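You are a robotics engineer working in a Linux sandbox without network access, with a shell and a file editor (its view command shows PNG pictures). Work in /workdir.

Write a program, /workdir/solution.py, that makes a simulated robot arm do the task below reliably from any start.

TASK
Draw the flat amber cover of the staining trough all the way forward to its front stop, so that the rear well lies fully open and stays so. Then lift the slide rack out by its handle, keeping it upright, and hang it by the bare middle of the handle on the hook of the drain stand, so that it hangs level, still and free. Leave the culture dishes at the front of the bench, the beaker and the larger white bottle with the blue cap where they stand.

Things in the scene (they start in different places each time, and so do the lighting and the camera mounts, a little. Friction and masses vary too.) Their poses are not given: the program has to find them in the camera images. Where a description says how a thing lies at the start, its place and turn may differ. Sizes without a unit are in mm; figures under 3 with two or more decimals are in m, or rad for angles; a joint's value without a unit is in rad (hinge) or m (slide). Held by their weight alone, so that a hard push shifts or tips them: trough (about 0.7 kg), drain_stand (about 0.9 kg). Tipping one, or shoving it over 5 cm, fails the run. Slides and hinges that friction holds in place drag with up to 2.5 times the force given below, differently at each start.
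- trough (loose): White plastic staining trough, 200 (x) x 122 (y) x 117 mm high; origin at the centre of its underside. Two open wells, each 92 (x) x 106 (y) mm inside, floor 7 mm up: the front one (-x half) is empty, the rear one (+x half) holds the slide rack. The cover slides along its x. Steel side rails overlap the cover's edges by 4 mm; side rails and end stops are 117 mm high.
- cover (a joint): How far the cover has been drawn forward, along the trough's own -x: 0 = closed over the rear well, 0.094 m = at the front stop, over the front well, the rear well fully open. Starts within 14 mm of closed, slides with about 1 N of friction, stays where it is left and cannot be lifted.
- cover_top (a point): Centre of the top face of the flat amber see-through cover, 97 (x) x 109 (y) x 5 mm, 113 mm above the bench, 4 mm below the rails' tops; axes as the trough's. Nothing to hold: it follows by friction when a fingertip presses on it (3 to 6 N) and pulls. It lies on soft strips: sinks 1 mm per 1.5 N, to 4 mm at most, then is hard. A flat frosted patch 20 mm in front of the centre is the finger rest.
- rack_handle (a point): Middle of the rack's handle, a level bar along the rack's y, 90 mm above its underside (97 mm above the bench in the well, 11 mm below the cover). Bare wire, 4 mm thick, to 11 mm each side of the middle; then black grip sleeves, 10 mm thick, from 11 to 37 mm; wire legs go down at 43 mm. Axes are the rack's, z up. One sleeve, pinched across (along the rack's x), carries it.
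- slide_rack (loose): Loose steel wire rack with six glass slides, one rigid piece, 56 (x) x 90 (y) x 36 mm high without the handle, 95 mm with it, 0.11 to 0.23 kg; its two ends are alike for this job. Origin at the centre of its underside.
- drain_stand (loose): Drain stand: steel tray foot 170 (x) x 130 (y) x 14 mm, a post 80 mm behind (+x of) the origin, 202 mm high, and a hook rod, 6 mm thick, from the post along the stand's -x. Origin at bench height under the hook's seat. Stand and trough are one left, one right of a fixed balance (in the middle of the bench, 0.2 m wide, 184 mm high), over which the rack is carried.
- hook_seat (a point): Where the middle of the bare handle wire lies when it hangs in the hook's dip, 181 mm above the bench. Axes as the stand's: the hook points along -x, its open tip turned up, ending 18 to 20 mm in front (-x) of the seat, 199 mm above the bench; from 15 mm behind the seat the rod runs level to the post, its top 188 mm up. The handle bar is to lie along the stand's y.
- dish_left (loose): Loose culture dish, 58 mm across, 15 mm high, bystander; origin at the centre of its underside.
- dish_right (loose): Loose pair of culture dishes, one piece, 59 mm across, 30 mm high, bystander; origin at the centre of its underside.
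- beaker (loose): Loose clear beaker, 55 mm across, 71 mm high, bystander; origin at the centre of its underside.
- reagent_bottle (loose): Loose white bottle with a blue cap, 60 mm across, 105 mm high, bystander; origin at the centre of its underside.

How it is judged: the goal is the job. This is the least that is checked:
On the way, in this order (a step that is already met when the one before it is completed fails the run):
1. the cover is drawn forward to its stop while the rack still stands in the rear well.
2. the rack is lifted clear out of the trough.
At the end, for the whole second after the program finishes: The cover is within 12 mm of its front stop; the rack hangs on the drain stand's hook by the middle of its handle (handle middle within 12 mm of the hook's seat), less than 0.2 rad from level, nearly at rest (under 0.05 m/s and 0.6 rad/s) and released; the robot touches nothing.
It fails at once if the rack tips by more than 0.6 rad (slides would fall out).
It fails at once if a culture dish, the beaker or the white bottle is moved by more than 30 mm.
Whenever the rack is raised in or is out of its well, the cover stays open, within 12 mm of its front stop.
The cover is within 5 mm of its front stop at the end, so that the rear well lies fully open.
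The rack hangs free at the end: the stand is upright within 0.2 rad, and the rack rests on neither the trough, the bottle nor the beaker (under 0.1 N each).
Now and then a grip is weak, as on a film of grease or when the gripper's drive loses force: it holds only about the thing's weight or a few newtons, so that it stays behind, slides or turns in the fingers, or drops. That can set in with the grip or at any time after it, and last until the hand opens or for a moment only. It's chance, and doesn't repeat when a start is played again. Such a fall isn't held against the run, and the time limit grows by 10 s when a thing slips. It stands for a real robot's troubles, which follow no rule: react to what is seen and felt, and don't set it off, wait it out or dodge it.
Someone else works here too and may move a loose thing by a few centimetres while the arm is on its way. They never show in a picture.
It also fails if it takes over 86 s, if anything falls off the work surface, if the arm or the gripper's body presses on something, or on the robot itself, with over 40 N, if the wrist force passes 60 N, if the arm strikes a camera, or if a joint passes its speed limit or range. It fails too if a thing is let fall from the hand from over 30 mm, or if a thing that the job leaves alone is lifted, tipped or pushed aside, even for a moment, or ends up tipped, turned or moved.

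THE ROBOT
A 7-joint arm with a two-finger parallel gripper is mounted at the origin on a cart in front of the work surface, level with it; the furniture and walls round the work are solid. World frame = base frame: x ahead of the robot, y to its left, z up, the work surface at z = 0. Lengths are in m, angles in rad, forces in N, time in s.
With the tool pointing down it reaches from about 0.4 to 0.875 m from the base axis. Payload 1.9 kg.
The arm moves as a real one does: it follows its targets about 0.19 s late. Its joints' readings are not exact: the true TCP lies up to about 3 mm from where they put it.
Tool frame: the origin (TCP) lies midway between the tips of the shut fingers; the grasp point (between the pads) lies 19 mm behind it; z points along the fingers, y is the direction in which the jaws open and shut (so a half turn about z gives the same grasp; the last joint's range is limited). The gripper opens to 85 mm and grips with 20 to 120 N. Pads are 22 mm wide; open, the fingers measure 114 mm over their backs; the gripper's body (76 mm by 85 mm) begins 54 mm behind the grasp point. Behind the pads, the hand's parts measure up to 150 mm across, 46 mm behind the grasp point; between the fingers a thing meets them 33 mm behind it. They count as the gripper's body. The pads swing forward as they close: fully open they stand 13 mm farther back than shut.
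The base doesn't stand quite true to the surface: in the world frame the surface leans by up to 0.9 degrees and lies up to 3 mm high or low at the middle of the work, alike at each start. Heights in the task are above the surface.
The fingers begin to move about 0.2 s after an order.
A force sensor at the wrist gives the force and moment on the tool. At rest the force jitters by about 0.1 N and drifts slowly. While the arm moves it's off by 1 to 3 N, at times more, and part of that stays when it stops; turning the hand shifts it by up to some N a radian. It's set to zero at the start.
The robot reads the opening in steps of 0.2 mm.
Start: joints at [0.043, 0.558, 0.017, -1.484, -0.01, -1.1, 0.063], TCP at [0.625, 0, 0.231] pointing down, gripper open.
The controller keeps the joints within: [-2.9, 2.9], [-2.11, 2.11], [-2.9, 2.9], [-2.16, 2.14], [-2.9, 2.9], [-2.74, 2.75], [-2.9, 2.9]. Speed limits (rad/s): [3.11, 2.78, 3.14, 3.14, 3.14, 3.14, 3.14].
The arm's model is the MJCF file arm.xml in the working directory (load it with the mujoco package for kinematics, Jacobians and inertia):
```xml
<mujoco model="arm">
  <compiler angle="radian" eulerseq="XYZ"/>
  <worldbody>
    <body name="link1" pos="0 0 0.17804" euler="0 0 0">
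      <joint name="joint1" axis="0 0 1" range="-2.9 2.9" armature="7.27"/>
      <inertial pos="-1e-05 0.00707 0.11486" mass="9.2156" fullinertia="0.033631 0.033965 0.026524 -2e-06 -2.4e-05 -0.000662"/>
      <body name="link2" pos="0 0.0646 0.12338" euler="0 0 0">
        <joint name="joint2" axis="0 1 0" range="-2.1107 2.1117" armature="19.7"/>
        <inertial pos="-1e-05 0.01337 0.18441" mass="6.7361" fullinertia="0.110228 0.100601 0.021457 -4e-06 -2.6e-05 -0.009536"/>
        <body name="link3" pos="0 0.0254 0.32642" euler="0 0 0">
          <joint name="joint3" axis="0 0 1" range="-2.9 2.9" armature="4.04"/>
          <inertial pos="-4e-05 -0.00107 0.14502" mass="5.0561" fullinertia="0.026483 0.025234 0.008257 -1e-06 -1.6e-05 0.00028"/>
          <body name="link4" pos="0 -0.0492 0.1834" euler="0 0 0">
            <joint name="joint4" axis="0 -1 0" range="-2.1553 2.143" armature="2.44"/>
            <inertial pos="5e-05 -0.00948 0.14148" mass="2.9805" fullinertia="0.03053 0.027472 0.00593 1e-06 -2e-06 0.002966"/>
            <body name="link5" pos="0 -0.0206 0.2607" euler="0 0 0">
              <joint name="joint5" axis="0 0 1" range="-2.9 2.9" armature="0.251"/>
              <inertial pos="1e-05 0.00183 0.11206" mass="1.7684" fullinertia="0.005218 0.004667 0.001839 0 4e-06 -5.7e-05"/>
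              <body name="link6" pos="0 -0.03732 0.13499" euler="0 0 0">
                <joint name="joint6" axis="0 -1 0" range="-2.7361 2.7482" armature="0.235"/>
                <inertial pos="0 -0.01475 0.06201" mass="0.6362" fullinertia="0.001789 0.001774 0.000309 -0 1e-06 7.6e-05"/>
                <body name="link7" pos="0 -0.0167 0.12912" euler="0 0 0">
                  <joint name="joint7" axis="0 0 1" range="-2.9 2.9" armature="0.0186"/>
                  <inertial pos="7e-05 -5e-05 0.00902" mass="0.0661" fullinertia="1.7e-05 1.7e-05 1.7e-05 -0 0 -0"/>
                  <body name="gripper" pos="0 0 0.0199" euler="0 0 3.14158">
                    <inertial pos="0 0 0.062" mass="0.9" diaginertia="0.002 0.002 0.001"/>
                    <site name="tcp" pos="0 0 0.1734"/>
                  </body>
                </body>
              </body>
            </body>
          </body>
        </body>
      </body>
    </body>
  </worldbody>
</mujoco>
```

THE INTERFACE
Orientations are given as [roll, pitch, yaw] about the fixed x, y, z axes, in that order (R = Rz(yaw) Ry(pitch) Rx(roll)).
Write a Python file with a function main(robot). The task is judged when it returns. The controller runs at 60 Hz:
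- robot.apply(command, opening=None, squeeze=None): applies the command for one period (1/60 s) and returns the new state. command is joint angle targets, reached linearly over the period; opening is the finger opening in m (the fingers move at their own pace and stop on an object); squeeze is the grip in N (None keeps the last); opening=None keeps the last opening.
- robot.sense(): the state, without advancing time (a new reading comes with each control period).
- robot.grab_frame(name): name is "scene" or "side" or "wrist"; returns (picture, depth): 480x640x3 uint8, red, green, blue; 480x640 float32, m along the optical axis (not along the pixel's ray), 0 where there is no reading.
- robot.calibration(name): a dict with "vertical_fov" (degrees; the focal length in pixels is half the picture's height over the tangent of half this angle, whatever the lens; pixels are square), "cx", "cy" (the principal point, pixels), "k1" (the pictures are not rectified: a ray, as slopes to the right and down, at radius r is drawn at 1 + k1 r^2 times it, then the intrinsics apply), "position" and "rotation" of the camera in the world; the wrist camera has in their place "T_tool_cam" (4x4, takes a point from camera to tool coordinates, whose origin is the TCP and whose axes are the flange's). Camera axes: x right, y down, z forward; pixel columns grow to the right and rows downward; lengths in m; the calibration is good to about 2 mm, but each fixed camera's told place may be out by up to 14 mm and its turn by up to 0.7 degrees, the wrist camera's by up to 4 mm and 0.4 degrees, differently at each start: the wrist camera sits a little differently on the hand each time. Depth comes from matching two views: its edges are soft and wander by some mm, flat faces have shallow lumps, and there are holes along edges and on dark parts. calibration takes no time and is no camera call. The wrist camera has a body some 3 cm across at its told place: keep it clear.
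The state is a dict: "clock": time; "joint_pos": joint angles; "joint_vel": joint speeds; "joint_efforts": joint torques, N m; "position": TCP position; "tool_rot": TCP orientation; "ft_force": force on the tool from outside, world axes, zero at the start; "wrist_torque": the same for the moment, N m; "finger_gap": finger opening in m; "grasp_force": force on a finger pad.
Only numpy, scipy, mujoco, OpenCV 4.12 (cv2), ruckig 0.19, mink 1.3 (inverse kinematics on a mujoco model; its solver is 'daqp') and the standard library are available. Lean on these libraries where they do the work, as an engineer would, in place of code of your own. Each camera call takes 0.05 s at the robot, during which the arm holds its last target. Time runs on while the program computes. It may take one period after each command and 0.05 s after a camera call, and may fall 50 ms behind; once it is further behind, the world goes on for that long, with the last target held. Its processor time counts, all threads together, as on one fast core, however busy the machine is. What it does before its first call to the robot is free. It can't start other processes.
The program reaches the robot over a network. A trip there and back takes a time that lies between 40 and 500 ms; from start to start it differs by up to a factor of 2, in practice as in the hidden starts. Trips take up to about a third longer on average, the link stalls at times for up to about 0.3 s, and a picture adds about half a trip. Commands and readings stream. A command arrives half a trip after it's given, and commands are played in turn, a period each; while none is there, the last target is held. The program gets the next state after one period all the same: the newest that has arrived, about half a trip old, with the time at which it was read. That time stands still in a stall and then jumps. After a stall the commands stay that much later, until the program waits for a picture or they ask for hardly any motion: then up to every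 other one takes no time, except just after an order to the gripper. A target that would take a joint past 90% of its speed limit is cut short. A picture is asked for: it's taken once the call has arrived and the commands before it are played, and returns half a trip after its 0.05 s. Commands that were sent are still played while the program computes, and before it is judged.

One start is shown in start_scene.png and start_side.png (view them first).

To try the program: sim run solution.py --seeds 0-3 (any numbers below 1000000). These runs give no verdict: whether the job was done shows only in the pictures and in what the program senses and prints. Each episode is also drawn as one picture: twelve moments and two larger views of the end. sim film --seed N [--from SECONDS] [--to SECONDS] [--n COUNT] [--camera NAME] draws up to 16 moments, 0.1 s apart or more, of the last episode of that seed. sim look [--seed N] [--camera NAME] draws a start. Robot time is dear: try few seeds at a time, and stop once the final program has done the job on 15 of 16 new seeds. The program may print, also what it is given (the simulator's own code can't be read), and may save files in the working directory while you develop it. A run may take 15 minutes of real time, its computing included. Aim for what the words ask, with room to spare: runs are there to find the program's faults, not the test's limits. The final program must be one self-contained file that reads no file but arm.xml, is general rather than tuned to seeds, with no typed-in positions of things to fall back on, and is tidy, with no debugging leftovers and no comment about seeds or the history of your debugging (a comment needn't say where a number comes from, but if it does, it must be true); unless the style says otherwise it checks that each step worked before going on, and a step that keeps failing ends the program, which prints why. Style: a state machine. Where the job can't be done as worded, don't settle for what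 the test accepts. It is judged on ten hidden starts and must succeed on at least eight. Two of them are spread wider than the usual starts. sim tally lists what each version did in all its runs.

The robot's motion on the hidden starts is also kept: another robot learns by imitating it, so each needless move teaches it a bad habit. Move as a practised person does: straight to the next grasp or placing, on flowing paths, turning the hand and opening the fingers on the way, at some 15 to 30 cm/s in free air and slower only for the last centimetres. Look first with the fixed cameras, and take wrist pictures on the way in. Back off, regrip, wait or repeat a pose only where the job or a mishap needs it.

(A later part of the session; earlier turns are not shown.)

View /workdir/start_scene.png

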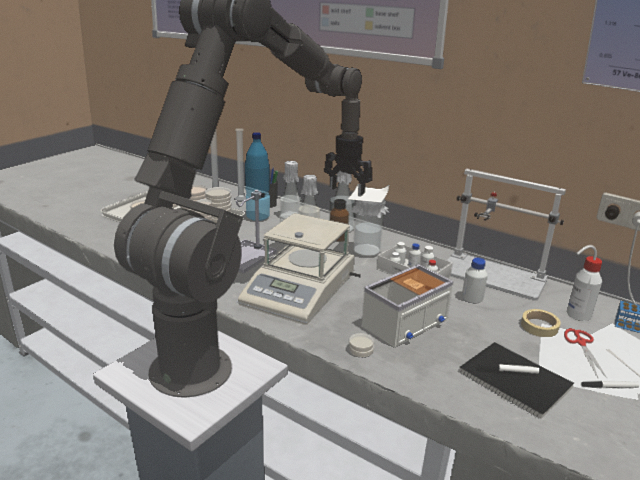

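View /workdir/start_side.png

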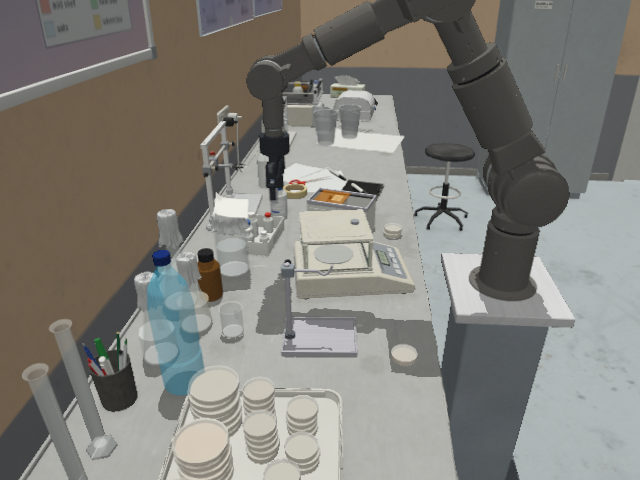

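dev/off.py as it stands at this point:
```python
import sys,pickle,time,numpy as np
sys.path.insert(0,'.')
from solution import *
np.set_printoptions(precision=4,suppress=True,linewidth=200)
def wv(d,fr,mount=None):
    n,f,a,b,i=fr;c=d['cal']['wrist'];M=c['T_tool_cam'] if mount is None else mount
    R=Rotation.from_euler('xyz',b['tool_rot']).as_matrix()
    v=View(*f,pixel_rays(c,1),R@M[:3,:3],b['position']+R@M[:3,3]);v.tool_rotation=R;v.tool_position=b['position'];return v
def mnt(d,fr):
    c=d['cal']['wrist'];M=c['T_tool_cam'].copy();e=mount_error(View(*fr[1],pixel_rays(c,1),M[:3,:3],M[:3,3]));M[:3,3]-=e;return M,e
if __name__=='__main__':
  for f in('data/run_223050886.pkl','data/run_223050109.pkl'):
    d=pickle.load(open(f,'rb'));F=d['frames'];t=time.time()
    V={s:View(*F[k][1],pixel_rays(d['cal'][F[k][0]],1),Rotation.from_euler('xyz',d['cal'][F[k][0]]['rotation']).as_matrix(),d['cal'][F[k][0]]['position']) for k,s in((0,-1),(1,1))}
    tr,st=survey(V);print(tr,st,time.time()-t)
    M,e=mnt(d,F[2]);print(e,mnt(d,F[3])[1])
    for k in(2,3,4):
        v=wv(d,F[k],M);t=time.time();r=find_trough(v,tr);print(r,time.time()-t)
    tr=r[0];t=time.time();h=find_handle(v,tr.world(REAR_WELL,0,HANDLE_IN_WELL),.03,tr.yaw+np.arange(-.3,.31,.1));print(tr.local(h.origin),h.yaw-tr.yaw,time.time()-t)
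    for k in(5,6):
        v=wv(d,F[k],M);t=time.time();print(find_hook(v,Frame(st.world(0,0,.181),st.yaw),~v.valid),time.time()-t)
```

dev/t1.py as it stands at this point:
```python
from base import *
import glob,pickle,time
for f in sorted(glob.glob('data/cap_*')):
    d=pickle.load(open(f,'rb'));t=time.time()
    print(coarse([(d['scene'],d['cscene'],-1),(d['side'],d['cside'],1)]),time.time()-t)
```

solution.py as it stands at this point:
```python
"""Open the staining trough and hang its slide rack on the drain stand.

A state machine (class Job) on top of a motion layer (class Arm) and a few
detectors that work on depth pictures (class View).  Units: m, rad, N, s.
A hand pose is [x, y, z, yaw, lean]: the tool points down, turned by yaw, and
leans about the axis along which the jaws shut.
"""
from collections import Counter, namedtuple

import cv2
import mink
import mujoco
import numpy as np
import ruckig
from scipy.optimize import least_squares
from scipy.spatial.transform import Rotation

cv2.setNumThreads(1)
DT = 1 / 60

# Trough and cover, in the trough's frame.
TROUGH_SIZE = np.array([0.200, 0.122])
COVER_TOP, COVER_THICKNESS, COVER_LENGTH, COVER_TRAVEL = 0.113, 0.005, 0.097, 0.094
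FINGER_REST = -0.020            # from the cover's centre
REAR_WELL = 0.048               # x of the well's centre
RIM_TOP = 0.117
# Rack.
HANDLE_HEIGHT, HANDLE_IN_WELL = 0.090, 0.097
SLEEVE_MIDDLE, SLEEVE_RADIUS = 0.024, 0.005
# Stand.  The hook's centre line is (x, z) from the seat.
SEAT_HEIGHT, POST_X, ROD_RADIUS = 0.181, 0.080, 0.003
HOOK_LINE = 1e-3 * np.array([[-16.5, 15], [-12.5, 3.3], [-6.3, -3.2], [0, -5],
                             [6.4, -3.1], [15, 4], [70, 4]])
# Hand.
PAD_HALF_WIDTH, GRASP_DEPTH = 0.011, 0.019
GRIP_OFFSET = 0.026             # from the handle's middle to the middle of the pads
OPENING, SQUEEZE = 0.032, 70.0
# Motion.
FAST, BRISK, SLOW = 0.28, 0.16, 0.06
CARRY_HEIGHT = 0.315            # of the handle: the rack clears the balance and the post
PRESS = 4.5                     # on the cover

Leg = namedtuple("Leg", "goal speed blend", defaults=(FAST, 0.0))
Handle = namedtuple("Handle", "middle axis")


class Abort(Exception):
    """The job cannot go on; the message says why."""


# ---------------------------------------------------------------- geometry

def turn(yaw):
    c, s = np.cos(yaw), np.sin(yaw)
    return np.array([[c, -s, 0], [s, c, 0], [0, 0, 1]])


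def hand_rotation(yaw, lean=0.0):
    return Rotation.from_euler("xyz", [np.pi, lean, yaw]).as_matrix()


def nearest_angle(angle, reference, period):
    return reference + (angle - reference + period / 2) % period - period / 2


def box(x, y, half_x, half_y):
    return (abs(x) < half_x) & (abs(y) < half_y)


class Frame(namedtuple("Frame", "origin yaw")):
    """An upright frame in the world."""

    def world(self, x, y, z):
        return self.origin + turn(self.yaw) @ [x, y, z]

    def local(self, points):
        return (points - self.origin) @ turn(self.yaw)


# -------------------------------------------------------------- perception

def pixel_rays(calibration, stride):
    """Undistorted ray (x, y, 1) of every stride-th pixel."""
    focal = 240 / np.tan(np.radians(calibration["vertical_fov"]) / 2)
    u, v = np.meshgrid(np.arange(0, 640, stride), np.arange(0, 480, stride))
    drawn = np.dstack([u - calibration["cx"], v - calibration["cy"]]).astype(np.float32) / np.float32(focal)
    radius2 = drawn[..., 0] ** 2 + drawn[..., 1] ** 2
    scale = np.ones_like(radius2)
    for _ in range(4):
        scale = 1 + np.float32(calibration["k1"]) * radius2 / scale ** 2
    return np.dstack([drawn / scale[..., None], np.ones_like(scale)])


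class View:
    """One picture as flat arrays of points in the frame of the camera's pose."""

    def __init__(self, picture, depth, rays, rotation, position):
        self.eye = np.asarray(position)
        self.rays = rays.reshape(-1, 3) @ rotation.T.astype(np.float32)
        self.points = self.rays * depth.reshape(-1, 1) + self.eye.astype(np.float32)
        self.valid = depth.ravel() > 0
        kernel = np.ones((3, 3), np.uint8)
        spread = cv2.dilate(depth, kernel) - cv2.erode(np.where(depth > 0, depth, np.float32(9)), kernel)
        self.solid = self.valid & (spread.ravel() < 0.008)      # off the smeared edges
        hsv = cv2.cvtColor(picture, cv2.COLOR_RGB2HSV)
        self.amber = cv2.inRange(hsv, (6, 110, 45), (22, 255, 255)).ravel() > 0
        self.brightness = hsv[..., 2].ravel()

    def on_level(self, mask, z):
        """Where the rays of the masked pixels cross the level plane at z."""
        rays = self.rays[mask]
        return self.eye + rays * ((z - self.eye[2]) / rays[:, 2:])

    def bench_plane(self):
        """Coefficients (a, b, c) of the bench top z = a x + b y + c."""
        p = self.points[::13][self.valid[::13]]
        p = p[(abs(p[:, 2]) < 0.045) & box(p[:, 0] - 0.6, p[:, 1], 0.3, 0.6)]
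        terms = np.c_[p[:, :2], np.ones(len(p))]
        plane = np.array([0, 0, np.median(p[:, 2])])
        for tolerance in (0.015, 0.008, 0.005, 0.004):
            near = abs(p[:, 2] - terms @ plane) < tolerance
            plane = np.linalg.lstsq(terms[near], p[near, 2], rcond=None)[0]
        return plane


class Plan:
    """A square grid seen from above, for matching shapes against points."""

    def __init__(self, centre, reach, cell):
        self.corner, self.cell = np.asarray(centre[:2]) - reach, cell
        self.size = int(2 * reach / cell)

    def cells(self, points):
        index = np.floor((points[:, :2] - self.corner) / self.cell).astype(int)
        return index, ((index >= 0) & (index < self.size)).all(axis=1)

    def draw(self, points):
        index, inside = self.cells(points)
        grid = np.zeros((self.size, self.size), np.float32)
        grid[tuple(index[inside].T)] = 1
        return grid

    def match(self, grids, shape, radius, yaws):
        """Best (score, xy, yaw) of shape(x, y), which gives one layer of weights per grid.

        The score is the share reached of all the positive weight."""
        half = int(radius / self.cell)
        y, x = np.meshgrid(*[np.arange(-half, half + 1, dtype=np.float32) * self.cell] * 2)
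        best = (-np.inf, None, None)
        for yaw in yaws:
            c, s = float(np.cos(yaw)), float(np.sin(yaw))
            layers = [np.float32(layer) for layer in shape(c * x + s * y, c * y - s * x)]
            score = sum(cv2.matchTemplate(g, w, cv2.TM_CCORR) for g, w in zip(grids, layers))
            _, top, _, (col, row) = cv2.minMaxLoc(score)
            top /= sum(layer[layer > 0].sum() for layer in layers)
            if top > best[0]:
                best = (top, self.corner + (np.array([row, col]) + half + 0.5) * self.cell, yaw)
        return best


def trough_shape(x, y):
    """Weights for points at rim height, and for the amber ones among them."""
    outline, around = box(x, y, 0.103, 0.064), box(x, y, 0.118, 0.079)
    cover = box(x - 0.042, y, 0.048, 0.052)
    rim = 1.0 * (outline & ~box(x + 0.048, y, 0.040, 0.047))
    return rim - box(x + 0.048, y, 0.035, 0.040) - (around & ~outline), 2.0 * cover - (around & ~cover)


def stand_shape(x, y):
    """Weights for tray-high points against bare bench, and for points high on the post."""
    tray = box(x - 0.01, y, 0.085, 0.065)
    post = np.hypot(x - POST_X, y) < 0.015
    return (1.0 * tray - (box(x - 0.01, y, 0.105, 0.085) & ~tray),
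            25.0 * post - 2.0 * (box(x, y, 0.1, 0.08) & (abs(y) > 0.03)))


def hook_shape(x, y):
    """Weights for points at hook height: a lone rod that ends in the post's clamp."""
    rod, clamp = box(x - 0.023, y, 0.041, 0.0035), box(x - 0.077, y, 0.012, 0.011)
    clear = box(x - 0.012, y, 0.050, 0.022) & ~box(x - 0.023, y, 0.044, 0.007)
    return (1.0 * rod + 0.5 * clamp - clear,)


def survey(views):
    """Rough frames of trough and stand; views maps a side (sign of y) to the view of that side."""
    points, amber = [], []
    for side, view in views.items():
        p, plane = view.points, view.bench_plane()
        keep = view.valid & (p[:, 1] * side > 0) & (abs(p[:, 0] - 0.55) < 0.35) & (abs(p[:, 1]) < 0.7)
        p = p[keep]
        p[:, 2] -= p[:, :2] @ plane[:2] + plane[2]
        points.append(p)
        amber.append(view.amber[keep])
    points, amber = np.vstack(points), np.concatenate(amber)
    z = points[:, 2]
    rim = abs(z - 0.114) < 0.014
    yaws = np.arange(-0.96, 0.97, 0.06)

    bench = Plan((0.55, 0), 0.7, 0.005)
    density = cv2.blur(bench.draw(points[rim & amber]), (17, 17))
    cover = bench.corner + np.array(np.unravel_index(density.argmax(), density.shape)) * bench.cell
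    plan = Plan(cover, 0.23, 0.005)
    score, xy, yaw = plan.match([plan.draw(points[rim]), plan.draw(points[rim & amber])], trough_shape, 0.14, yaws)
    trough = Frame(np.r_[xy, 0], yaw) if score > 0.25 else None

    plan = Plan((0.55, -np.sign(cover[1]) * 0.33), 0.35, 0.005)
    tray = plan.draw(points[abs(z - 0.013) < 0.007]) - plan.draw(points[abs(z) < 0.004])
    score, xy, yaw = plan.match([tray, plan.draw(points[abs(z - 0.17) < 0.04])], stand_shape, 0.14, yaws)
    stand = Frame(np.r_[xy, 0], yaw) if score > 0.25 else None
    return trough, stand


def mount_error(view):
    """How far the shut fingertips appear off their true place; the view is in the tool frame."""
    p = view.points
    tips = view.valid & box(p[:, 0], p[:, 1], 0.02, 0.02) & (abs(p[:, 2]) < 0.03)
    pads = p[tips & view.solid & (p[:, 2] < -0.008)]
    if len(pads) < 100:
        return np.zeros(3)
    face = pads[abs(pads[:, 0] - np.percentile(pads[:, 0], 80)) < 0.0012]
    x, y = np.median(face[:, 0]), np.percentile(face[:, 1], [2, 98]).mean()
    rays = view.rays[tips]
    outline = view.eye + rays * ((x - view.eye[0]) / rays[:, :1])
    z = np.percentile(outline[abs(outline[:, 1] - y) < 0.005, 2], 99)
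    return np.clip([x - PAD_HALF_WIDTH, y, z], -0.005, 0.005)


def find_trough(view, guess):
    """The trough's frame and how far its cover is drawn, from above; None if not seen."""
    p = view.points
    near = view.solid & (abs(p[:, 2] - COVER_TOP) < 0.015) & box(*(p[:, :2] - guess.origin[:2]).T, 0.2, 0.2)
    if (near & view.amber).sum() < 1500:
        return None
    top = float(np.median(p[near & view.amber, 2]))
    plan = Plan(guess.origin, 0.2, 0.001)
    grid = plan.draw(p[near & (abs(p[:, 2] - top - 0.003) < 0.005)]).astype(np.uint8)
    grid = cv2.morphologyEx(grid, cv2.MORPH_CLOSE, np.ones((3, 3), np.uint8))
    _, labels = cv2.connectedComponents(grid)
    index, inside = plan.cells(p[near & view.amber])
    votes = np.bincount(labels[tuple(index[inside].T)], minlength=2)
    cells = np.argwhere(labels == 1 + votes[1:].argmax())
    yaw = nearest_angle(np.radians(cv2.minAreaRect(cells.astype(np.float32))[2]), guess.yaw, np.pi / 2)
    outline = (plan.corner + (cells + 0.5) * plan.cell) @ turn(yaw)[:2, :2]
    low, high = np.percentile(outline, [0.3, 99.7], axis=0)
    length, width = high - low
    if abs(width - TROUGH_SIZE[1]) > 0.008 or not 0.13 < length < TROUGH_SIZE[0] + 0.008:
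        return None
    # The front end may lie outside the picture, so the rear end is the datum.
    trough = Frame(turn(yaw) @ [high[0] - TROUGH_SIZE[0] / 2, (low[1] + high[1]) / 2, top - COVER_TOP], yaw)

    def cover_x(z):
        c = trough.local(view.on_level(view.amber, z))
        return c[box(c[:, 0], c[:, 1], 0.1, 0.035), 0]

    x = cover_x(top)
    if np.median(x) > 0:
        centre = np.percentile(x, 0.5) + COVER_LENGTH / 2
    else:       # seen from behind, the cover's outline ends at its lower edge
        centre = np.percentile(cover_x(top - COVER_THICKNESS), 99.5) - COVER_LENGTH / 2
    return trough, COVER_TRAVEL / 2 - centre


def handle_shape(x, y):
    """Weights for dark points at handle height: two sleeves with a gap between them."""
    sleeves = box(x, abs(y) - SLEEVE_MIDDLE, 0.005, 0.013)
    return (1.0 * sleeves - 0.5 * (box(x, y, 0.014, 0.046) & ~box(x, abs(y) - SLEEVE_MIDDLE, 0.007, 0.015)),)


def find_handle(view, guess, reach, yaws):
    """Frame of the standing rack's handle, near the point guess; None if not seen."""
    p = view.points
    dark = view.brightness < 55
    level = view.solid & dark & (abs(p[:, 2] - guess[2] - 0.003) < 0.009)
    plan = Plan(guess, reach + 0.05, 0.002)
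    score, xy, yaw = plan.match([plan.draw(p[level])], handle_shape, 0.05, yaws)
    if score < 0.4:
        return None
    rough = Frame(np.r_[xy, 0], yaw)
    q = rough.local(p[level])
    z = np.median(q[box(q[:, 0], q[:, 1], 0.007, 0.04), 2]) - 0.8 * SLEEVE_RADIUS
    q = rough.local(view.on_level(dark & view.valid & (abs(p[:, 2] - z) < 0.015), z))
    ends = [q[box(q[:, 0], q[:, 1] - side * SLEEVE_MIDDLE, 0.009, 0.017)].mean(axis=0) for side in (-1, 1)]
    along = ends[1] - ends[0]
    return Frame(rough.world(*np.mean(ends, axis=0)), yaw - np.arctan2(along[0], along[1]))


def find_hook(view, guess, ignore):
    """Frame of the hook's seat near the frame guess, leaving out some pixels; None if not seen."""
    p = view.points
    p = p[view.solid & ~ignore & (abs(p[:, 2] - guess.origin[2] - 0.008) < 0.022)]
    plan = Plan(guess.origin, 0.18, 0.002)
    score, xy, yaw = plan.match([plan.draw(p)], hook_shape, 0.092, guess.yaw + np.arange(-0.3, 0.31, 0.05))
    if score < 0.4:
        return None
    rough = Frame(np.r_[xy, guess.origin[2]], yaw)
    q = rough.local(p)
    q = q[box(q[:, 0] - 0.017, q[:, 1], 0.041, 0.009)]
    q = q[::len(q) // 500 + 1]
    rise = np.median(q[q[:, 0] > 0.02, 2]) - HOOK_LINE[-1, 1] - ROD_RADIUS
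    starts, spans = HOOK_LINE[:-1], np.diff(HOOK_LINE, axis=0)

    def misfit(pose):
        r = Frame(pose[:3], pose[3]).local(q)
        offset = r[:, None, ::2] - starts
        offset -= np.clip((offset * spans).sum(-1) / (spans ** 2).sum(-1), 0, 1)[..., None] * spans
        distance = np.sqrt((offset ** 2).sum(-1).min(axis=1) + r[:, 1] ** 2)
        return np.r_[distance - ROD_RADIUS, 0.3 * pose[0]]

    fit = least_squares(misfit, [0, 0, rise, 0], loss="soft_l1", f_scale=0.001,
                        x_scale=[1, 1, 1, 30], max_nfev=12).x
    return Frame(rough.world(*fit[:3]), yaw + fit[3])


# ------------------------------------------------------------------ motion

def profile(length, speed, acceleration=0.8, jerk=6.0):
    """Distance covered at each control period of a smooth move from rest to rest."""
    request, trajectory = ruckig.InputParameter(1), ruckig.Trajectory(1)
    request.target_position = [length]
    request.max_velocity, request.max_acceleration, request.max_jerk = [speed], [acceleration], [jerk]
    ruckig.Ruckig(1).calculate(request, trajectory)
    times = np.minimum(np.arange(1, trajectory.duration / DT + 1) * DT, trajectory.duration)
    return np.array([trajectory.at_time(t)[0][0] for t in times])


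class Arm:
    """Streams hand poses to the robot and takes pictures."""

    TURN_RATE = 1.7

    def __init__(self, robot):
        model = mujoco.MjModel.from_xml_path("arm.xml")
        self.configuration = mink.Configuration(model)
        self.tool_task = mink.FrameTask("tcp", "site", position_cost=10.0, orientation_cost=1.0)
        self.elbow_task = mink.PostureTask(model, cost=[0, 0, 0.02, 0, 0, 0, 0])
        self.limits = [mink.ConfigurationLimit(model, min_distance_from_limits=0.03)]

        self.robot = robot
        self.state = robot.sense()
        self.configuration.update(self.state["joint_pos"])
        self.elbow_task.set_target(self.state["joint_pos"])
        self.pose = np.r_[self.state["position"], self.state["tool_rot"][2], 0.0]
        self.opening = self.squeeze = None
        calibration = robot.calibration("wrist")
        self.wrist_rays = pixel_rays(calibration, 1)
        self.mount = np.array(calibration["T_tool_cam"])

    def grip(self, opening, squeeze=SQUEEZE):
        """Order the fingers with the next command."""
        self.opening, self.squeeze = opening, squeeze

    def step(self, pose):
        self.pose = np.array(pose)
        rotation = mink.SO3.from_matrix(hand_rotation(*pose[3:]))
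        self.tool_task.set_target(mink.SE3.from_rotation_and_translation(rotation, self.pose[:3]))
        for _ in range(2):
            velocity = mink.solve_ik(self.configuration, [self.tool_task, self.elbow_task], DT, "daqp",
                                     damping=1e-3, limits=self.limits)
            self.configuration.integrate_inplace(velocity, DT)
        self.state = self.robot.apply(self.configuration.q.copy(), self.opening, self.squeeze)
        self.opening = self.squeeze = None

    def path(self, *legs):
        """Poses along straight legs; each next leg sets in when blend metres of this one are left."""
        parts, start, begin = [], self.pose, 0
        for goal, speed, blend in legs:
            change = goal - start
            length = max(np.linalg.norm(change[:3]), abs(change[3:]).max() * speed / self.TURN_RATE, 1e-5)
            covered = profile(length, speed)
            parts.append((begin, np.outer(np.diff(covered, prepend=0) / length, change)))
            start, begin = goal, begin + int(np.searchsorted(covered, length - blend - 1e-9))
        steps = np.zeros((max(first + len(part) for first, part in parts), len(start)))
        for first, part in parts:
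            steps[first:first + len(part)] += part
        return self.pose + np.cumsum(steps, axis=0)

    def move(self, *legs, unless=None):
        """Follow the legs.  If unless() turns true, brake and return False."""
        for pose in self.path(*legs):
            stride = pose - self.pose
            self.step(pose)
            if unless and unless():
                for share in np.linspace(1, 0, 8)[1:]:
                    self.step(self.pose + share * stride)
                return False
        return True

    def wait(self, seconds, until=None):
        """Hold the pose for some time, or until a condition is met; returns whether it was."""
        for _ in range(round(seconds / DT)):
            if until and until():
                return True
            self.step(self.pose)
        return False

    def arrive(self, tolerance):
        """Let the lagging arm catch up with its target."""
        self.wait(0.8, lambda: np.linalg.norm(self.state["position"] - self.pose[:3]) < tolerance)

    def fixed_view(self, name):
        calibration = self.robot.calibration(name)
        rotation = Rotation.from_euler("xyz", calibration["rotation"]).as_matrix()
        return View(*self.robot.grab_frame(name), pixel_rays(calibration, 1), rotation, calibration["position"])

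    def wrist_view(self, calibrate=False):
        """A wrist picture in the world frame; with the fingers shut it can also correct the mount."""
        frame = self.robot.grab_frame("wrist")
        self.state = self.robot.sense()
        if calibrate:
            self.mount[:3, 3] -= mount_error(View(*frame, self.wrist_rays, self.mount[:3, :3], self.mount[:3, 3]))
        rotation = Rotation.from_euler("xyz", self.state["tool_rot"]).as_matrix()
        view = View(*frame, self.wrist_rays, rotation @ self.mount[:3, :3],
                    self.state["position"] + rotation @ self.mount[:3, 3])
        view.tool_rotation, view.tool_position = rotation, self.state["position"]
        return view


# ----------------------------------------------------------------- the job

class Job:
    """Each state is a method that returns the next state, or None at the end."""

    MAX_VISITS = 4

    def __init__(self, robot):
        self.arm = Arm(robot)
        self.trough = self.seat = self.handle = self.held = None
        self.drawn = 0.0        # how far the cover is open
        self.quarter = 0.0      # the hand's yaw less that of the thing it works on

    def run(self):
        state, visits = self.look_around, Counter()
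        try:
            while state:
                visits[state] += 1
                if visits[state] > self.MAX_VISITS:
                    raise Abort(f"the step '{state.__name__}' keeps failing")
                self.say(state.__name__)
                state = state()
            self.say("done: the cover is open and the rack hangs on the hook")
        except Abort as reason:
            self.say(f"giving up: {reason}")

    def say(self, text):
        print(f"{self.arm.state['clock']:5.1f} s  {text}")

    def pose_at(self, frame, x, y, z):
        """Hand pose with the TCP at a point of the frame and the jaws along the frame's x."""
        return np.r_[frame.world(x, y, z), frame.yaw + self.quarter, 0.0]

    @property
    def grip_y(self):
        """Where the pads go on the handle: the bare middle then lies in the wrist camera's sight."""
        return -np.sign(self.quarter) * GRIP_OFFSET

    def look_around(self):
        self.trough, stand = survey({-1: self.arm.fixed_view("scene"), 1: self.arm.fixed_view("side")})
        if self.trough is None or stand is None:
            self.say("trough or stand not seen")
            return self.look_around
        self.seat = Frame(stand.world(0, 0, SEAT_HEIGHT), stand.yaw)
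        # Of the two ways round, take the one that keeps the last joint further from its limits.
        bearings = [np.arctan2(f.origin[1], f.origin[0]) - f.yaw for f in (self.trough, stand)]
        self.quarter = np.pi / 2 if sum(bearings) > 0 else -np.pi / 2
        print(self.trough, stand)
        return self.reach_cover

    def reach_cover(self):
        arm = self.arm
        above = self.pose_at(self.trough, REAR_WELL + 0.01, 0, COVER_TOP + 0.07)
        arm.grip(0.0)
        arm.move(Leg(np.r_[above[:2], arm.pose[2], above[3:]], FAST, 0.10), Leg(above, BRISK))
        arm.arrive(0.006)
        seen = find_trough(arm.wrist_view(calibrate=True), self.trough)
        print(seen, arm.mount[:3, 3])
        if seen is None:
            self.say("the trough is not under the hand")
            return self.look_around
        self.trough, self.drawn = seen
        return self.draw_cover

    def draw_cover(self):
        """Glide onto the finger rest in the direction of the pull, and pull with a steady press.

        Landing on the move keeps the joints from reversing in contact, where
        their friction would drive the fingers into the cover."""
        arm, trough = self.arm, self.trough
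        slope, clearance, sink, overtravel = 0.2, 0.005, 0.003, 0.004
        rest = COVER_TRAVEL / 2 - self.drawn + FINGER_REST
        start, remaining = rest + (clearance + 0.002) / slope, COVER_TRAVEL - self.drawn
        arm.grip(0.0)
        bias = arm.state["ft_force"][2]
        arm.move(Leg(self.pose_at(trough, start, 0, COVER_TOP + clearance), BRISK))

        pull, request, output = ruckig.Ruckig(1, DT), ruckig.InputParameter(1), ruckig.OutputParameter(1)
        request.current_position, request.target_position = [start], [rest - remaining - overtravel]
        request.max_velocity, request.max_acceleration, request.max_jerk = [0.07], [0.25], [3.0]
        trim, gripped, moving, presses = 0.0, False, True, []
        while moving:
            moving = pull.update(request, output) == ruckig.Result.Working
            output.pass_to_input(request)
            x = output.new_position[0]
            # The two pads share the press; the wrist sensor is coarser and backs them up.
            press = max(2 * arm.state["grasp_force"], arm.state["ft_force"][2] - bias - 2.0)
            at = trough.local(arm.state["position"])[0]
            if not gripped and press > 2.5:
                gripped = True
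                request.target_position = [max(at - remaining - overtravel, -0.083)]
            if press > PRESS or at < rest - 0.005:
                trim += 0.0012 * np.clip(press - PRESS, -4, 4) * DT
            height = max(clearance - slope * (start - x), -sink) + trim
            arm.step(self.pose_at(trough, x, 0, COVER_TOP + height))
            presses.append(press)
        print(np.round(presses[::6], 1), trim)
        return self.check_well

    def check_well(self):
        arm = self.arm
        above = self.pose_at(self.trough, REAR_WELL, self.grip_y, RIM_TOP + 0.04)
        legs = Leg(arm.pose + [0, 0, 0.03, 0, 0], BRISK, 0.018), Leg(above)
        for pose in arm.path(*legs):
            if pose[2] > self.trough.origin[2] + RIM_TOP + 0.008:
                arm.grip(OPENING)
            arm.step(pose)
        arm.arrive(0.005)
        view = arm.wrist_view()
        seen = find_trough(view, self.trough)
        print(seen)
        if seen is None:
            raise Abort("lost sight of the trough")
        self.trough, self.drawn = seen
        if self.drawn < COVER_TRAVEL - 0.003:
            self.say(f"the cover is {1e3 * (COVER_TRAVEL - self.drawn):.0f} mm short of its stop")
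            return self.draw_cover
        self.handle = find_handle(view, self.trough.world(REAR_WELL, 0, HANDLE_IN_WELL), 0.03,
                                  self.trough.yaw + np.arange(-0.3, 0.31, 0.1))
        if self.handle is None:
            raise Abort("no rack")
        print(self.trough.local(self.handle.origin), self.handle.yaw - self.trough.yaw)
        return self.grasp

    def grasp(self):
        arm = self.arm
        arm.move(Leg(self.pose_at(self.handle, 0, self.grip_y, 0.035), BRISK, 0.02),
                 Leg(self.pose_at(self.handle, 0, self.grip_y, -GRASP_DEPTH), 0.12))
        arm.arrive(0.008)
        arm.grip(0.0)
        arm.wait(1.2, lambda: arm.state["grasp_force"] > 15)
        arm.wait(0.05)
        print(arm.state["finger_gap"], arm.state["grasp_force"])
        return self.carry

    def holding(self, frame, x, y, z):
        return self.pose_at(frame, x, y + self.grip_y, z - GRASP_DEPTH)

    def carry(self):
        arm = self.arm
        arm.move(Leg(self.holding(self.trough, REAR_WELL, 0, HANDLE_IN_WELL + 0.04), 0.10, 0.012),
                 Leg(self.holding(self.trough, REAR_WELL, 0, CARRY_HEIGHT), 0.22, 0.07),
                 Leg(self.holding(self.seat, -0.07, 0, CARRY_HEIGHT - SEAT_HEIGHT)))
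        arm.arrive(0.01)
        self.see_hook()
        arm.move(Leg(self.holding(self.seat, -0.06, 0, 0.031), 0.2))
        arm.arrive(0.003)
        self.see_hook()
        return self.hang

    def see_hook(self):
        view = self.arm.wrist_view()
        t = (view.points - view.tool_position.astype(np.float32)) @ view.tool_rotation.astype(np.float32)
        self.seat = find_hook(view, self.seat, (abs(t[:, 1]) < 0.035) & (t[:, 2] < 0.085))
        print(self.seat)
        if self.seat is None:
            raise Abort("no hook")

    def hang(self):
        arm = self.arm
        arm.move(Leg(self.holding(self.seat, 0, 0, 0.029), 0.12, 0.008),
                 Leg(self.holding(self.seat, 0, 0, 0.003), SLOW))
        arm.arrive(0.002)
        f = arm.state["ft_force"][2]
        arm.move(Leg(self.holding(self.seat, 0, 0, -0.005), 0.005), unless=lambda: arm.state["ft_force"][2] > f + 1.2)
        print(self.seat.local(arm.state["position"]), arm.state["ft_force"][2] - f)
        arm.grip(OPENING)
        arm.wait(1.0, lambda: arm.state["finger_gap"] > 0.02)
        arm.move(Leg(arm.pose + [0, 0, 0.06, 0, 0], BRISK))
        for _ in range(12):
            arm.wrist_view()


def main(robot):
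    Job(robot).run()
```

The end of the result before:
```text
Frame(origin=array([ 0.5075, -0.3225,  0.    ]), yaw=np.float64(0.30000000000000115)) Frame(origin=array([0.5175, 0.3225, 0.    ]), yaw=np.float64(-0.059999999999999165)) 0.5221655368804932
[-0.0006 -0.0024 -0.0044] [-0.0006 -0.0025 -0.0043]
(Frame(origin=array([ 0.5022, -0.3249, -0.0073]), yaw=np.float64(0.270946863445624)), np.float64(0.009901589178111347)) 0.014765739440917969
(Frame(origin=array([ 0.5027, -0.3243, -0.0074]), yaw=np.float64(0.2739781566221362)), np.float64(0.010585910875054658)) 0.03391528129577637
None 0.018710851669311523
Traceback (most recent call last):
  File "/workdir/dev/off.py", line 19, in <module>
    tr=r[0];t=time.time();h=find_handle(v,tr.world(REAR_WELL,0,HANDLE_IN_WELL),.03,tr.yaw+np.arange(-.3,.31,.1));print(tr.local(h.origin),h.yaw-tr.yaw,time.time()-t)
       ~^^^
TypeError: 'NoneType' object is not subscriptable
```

```bash
cd /workdir; cat > dev/z.py <<'E'
from off import *
r=[]
for f in('data/run_223050886.pkl','data/run_223050109.pkl'):
    d=pickle.load(open(f,'rb'));F=d['frames'];c=d['cal']['wrist'];M=c['T_tool_cam'];rgb,dep=F[3][1]
    v=View(rgb,dep,pixel_rays(c,1),M[:3,:3],M[:3,3]);x=v.points[:,0].reshape(480,640)
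    S=np.s_[280:360,220:310]
    a=np.clip(rgb[S][...,::-1].astype(int)*2,0,255).astype(np.uint8)
    b=cv2.applyColorMap(np.clip((x[S]+.005)/.02*255,0,255).astype(np.uint8),cv2.COLORMAP_TURBO);b[dep[S]==0]=0
    ims=[cv2.resize(i,None,fx=8,fy=8,interpolation=0) for i in(a,b)]
    fo=240/np.tan(np.radians(c['vertical_fov'])/2)
    for p in([.011,0,0],[.011,.007,0],[.011,-.007,0],[.011,0,-.0375]):
        q=M[:3,:3].T@(p-M[:3,3]);u=(q[0]/q[2]*fo+c['cx']-220+.5)*8;w=(q[1]/q[2]*fo+c['cy']-280+.5)*8
        for i in ims:cv2.circle(i,(int(u),int(w)),4,(255,255,255),-1)
    r.append(np.hstack(ims));print(mnt(d,F[3])[1])
    for k in(2,3,4):
        v=wv(d,F[k]);p=v.points;print(np.histogram(p[v.solid&(abs(p[:,2]-.11)<.02),2]*1e3,np.arange(96,124))[0])
cv2.imwrite('pics/a.png',np.vstack(r))
E
python dev/z.py
```

View /workdir/pics/a.png

```text
[-0.0006 -0.0025 -0.0043]
[ 162  139  147  203  258  223  240  264  301  233  187  173 1012 5727 6349 1582 1177 1678  764  126  155  546  384   38    6    3    1]
[ 262  218  299  324  417  364  365  553  595  336  299  314 1507 9398 8731 1793 2161 2991 1114  165  205  839  492   32    0    0    0]
[  336   496   612   689   359   169   133   282   271   150   135   287  4106 14252  7143  1168  2397  3049   814   141   407  1174   324     4     0     0     0]
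[-0.0019  0.0008 -0.0037]
[ 246  196  123  135  131  130  139  148  177  147  133  197  275  342  286  516 3315 7787 4174 1084 1541 1543  558   68   22   26   27]
[  181   214   164   175   147   152   162   216   245   242   209   285   544   514   402   752  6023 12814  5272  1548  2945  2469   646    27     0     0     0]
[  710   289   222   245   394   621   584   453   303   234   211   346   476   243   180   541  4745 16169 10540  2585  3914  3490   792    43     6    11     9]
```

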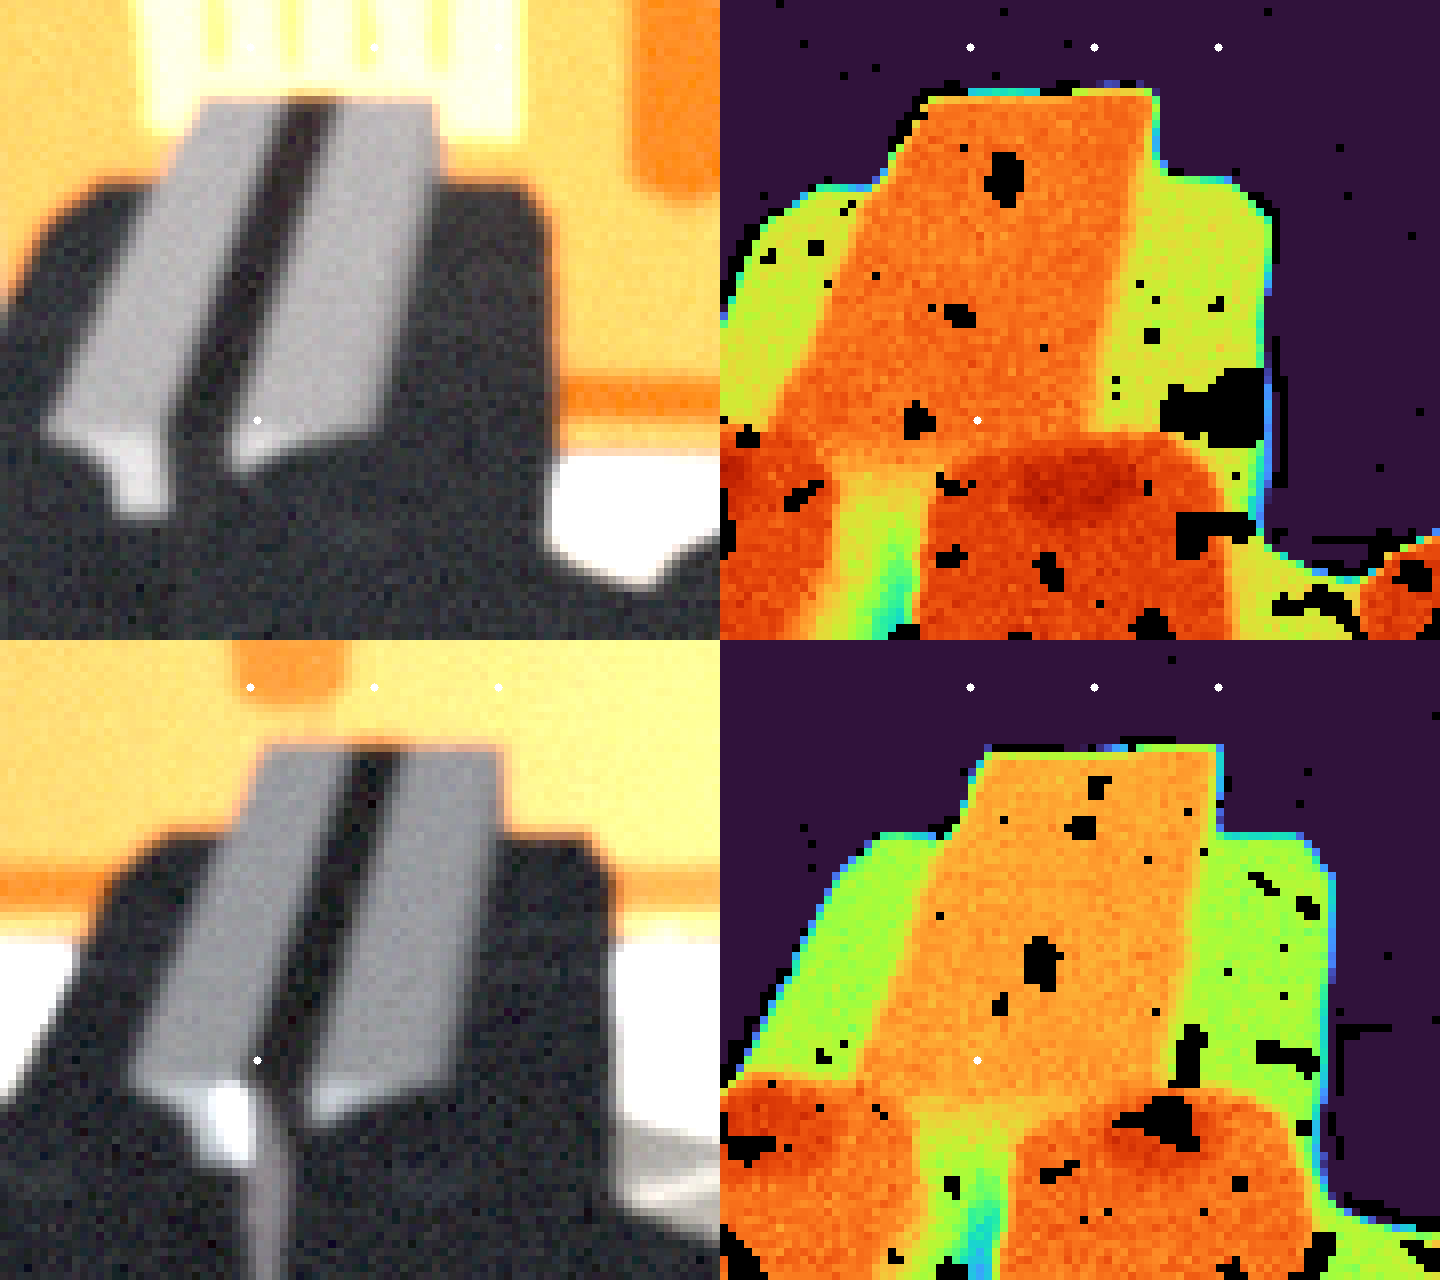

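```bash
cd /workdir; python - <<'E'
s=open('solution.py').read()
s=s.replace("x, y = np.median(face[:, 0]), np.percentile(face[:, 1], [2, 98]).mean()","x, y, _ = face.mean(axis=0)")
s=s.replace("[x - PAD_HALF_WIDTH, y, z]","[x - PAD_HALF_WIDTH, y, z + PAD_EDGE]")
s=s.replace("GRIP_OFFSET = 0.026 ","PAD_EDGE = 0.004                # the pads' visible edge lies this far behind the TCP\nGRIP_OFFSET = 0.026 ")
s=s.replace("    length, width = high - low\n","    length, width = high - low\n    print(length, width, yaw)\n")
open('solution.py','w').write(s)
E
sed -i 's/    tr=r\[0\];/    tr=r[0] if r else tr;/' dev/off.py;  OMP_NUM_THREADS=1 python dev/off.py
```

```text
Frame(origin=array([ 0.5075, -0.3225,  0.    ]), yaw=np.float64(0.30000000000000115)) Frame(origin=array([0.5175, 0.3225, 0.    ]), yaw=np.float64(-0.059999999999999165)) 0.366635799407959
[-0.0006 -0.0023 -0.0004] [-0.0007 -0.0023 -0.0003]
0.1961384151601523 0.1147855192320692 0.25777112362380916
(Frame(origin=array([ 0.502 , -0.3247, -0.0033]), yaw=np.float64(0.25777112362380916)), np.float64(0.00993471423457265)) 0.019166946411132812
0.19789271855168977 0.11482465346378234 0.2739781566221362
(Frame(origin=array([ 0.5026, -0.3243, -0.0034]), yaw=np.float64(0.2739781566221362)), np.float64(0.010606969153864568)) 0.0341947078704834
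0.19656334578296147 0.11395915124927875 0.26916747236328753
None 0.028275251388549805
[ 0.0223 -0.0045  0.0935] -0.05068279230226469 0.0317997932434082
Frame(origin=array([0.5179, 0.3334, 0.1832]), yaw=np.float64(-0.040148850790279265)) 0.13901305198669434
Frame(origin=array([0.5182, 0.3331, 0.1833]), yaw=np.float64(-0.04692414231205154)) 0.09128284454345703
Frame(origin=array([0.5125, 0.3425, 0.    ]), yaw=np.float64(-0.23999999999999932)) Frame(origin=array([ 0.4125, -0.5375,  0.    ]), yaw=np.float64(-0.11999999999999922)) 0.33010196685791016
[-0.0019  0.0009 -0.0007] [-0.0019  0.001   0.0003]
0.19645524793368813 0.11474000193888456 -0.241463756031413
(Frame(origin=array([ 0.4944,  0.3314, -0.0002]), yaw=np.float64(-0.241463756031413)), np.float64(-0.0016315005551497674)) 0.023102521896362305
0.19810059184360468 0.11538644926351693 -0.26562967923695613
(Frame(origin=array([ 0.4958,  0.3302, -0.0003]), yaw=np.float64(-0.26562967923695613)), np.float64(-0.00024812935287869126)) 0.023237943649291992
0.1977708491971445 0.11509179538487457 -0.23342806691626272
(Frame(origin=array([ 0.4946,  0.3293, -0.    ]), yaw=np.float64(-0.23342806691626272)), np.float64(0.09346096298171527)) 0.03140091896057129
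[0.0525 0.0004 0.0967] -0.0049715343346399266 0.02588057518005371
None 0.10588812828063965
None 0.07510113716125488
```

```bash
cd /workdir; python - <<'E'
s=open('solution.py').read()
def R(a,b):
    global s
    assert s.count(a)==1,a
    s=s.replace(a,b)
R("TROUGH_SIZE = np.array([0.200, 0.122])","RIM_LENGTH, RIM_WIDTH = 0.198, 0.115     # as the rim shows in depth pictures")
a=s.index("    yaw = nearest_angle(np.radians(cv2.minAreaRect");b=s.index("    def cover_x(z)")
s=s[:a]+'''    rim = np.c_[plan.corner + (cells + 0.5) * plan.cell, np.zeros(len(cells))]
    yaw = nearest_angle(np.radians(cv2.minAreaRect(cells.astype(np.float32))[2]), guess.yaw, np.pi / 2)
    # Refine the turn on the outer edges of the two side rails.
    x, y, _ = (rim @ turn(yaw)).T
    strips = ((x - x.min()) / 0.004).astype(int)
    inner = np.arange(2, strips.max() - 1)
    edges = [theilslopes(extreme(y, strips, inner), 0.004 * inner)[0] for extreme in (ndimage.minimum, ndimage.maximum)]
    yaw += np.mean(edges)
    low, high = np.percentile(rim @ turn(yaw), [0.3, 99.7], axis=0)
    length, width, _ = high - low
    if abs(width - RIM_WIDTH) > 0.008 or not 0.13 < length < RIM_LENGTH + 0.008:
        return None
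    # The front end may lie outside the picture, so the rear end is the datum.
    trough = Frame(turn(yaw) @ [high[0] - RIM_LENGTH / 2, (low[1] + high[1]) / 2, top - COVER_TOP], yaw)

'''+s[b:]
R("from scipy.optimize import least_squares\n","from scipy import ndimage\nfrom scipy.optimize import least_squares\n")
R("import Rotation\n","import Rotation\nfrom scipy.stats import theilslopes\n")
R('''    def draw(self, points):
        index, inside = self.cells(points)
        grid = np.zeros((self.size, self.size), np.float32)
        grid[tuple(index[inside].T)] = 1
        return grid
''','''    def count(self, points):
        index, inside = self.cells(points)
        counts = np.bincount(index[inside] @ [self.size, 1], minlength=self.size ** 2)
        return counts.reshape(self.size, self.size).astype(np.float32)

    def draw(self, points):
        return np.minimum(self.count(points), 1)
''')
R('''    """Weights for tray-high points against bare bench, and for points high on the post."""
    tray = box(x - 0.01, y, 0.085, 0.065)
    post = np.hypot(x - POST_X, y) < 0.015
    return (1.0 * tray - (box(x - 0.01, y, 0.105, 0.085) & ~tray),
            25.0 * post - 2.0 * (box(x, y, 0.1, 0.08) & (abs(y) > 0.03)))
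''','''    """Weights for tray-high points against bare bench, and for places where something tall stands."""
    tray = box(x - 0.01, y, 0.085, 0.065)
    post = np.hypot(x - POST_X, y) < 0.008
    return (1.0 * tray - (box(x - 0.01, y, 0.105, 0.085) & ~tray),
            100.0 * post - 2.0 * (box(x, y, 0.1, 0.07) & (abs(y) > 0.04)))
''')
R("    score, xy, yaw = plan.match([tray, plan.draw(points[abs(z - 0.17) < 0.04])], stand_shape, 0.14, yaws)\n    stand = Frame(np.r_[xy, 0], yaw) if score > 0.25 else None",
"""    tall = cv2.boxFilter(plan.count(points[abs(z - 0.17) < 0.04]), -1, (5, 5), normalize=False)
    score, xy, yaw = plan.match([tray, np.minimum(tall / 30, 1)], stand_shape, 0.14, yaws)
    print(score)
    stand = Frame(np.r_[xy, 0], yaw) if score > 0.45 else None""")
R('''ends in the post's clamp."""
''','''ends in the post's clamp.

    The shape's origin lies halfway between seat and post."""
    x = x + POST_X / 2
''')
R("    plan = Plan(guess.origin, 0.18, 0.002)\n","    plan = Plan(guess.world(POST_X / 2, 0, 0), 0.14, 0.002)\n")
R("hook_shape, 0.092, guess.yaw + np.arange(-0.3, 0.31, 0.05))","hook_shape, 0.08, guess.yaw + np.arange(-0.35, 0.36, 0.07))\n    print(score)")
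R("    rough = Frame(np.r_[xy, guess.origin[2]], yaw)\n","    rough = Frame(Frame(np.r_[xy, guess.origin[2]], yaw).world(-POST_X / 2, 0, 0), yaw)\n")
R("len(q) // 500","len(q) // 300")
open('solution.py','w').write(s)
E
cat > dev/sv.py <<'E'
from off import *
import glob
for f in sorted(glob.glob('data/cap_*')):
    d=pickle.load(open(f,'rb'))
    V={s:View(*d[n],pixel_rays(d['c'+n],1),Rotation.from_euler('xyz',d['c'+n]['rotation']).as_matrix(),d['c'+n]['position']) for n,s in(('scene',-1),('side',1))}
    print(survey(V))
E
OMP_NUM_THREADS=1 python dev/off.py; python dev/sv.py
```

```text
0.798618
Frame(origin=array([ 0.5075, -0.3225,  0.    ]), yaw=np.float64(0.30000000000000115)) Frame(origin=array([0.5175, 0.3225, 0.    ]), yaw=np.float64(-0.059999999999999165)) 0.4660220146179199
[-0.0006 -0.0023 -0.0004] [-0.0007 -0.0023 -0.0003]
(Frame(origin=array([ 0.503 , -0.3246, -0.0033]), yaw=np.float64(0.2691927816601357)), np.float64(0.01086768199286084)) 0.025449037551879883
(Frame(origin=array([ 0.5036, -0.3241, -0.0034]), yaw=np.float64(0.27032294705070786)), np.float64(0.011600938688437888)) 0.026871442794799805
None 0.022999286651611328
[ 0.0223 -0.0045  0.0935] -0.05068279230226469 0.022442102432250977
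0.7474227
Frame(origin=array([0.5179, 0.3337, 0.1831]), yaw=np.float64(-0.036650342290961146)) 0.07110142707824707
0.8207547
Frame(origin=array([0.5182, 0.333 , 0.1833]), yaw=np.float64(-0.04573953433590216)) 0.05974555015563965
0.62827265
Frame(origin=array([0.5125, 0.3425, 0.    ]), yaw=np.float64(-0.23999999999999932)) Frame(origin=array([ 0.5125, -0.2225,  0.    ]), yaw=np.float64(-0.4199999999999995)) 0.3024880886077881
[-0.0019  0.0009 -0.0007] [-0.0019  0.001   0.0003]
(Frame(origin=array([ 0.4955,  0.3311, -0.0002]), yaw=np.float64(-0.24508683187583957)), np.float64(-0.000575679016151999)) 0.023374319076538086
(Frame(origin=array([ 0.4966,  0.33  , -0.0003]), yaw=np.float64(-0.2547691661874234)), np.float64(0.0005462942535589543)) 0.025688886642456055
(Frame(origin=array([ 0.4956,  0.329 , -0.    ]), yaw=np.float64(-0.2346456672218633)), np.float64(0.09447195495651982)) 0.03106832504272461
[0.0515 0.0005 0.0967] -0.003753934029039341 0.026654720306396484
0.73429954
Frame(origin=array([ 0.5153, -0.2419,  0.1771]), yaw=np.float64(-0.27398144957637516)) 0.0697026252746582
0.7173913
Frame(origin=array([ 0.5153, -0.2416,  0.1772]), yaw=np.float64(-0.27049424413747875)) 0.06227588653564453
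0.9340459
(Frame(origin=array([ 0.4075, -0.2725,  0.    ]), yaw=np.float64(0.06000000000000094)), Frame(origin=array([0.4175, 0.3075, 0.    ]), yaw=np.float64(-0.17999999999999927)))
0.7837535
(Frame(origin=array([0.4725, 0.2625, 0.    ]), yaw=np.float64(-0.2999999999999994)), Frame(origin=array([ 0.4825, -0.3025,  0.    ]), yaw=np.float64(0.120000000000001)))
0.7839775
(Frame(origin=array([ 0.5075, -0.3225,  0.    ]), yaw=np.float64(0.30000000000000115)), Frame(origin=array([0.5125, 0.3275, 0.    ]), yaw=np.float64(-0.11999999999999922)))
0.6282726
(Frame(origin=array([0.5125, 0.3425, 0.    ]), yaw=np.float64(-0.23999999999999932)), Frame(origin=array([ 0.5125, -0.2225,  0.    ]), yaw=np.float64(-0.4199999999999995)))
0.850475
(Frame(origin=array([0.5325, 0.2675, 0.    ]), yaw=np.float64(-0.23999999999999932)), Frame(origin=array([ 0.5025, -0.3425,  0.    ]), yaw=np.float64(-0.17999999999999927)))
0.86789453
(Frame(origin=array([ 0.4975, -0.3725,  0.    ]), yaw=np.float64(-0.11999999999999922)), Frame(origin=array([0.5425, 0.2625, 0.    ]), yaw=np.float64(-0.23999999999999932)))
```

```bash
cd /workdir; sed -i 's/^    length, width, _ = high - low$/&\n    print(length, width, edges)/' solution.py; OMP_NUM_THREADS=1 python dev/off.py | grep '^0\.1'
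```

```text
0.19594960885183826 0.11407103193598633 [np.float64(0.006467352019834393), np.float64(0.016375964052818683)]
0.1979192635835586 0.11483253986725533 [np.float64(-0.004276701928839811), np.float64(-0.0030337172140168507)]
0.19663416446670368 0.11448579251710317 [np.float64(-0.003623075844427783), np.float64(-0.003623075844425312)]
0.197817965868004 0.11457487363194013 [np.float64(0.01651808206619464), np.float64(0.0052029440328708425)]
0.19777973449021818 0.11506916328539962 [np.float64(-0.0021260017372256787), np.float64(-0.0003091988739754732)]
```

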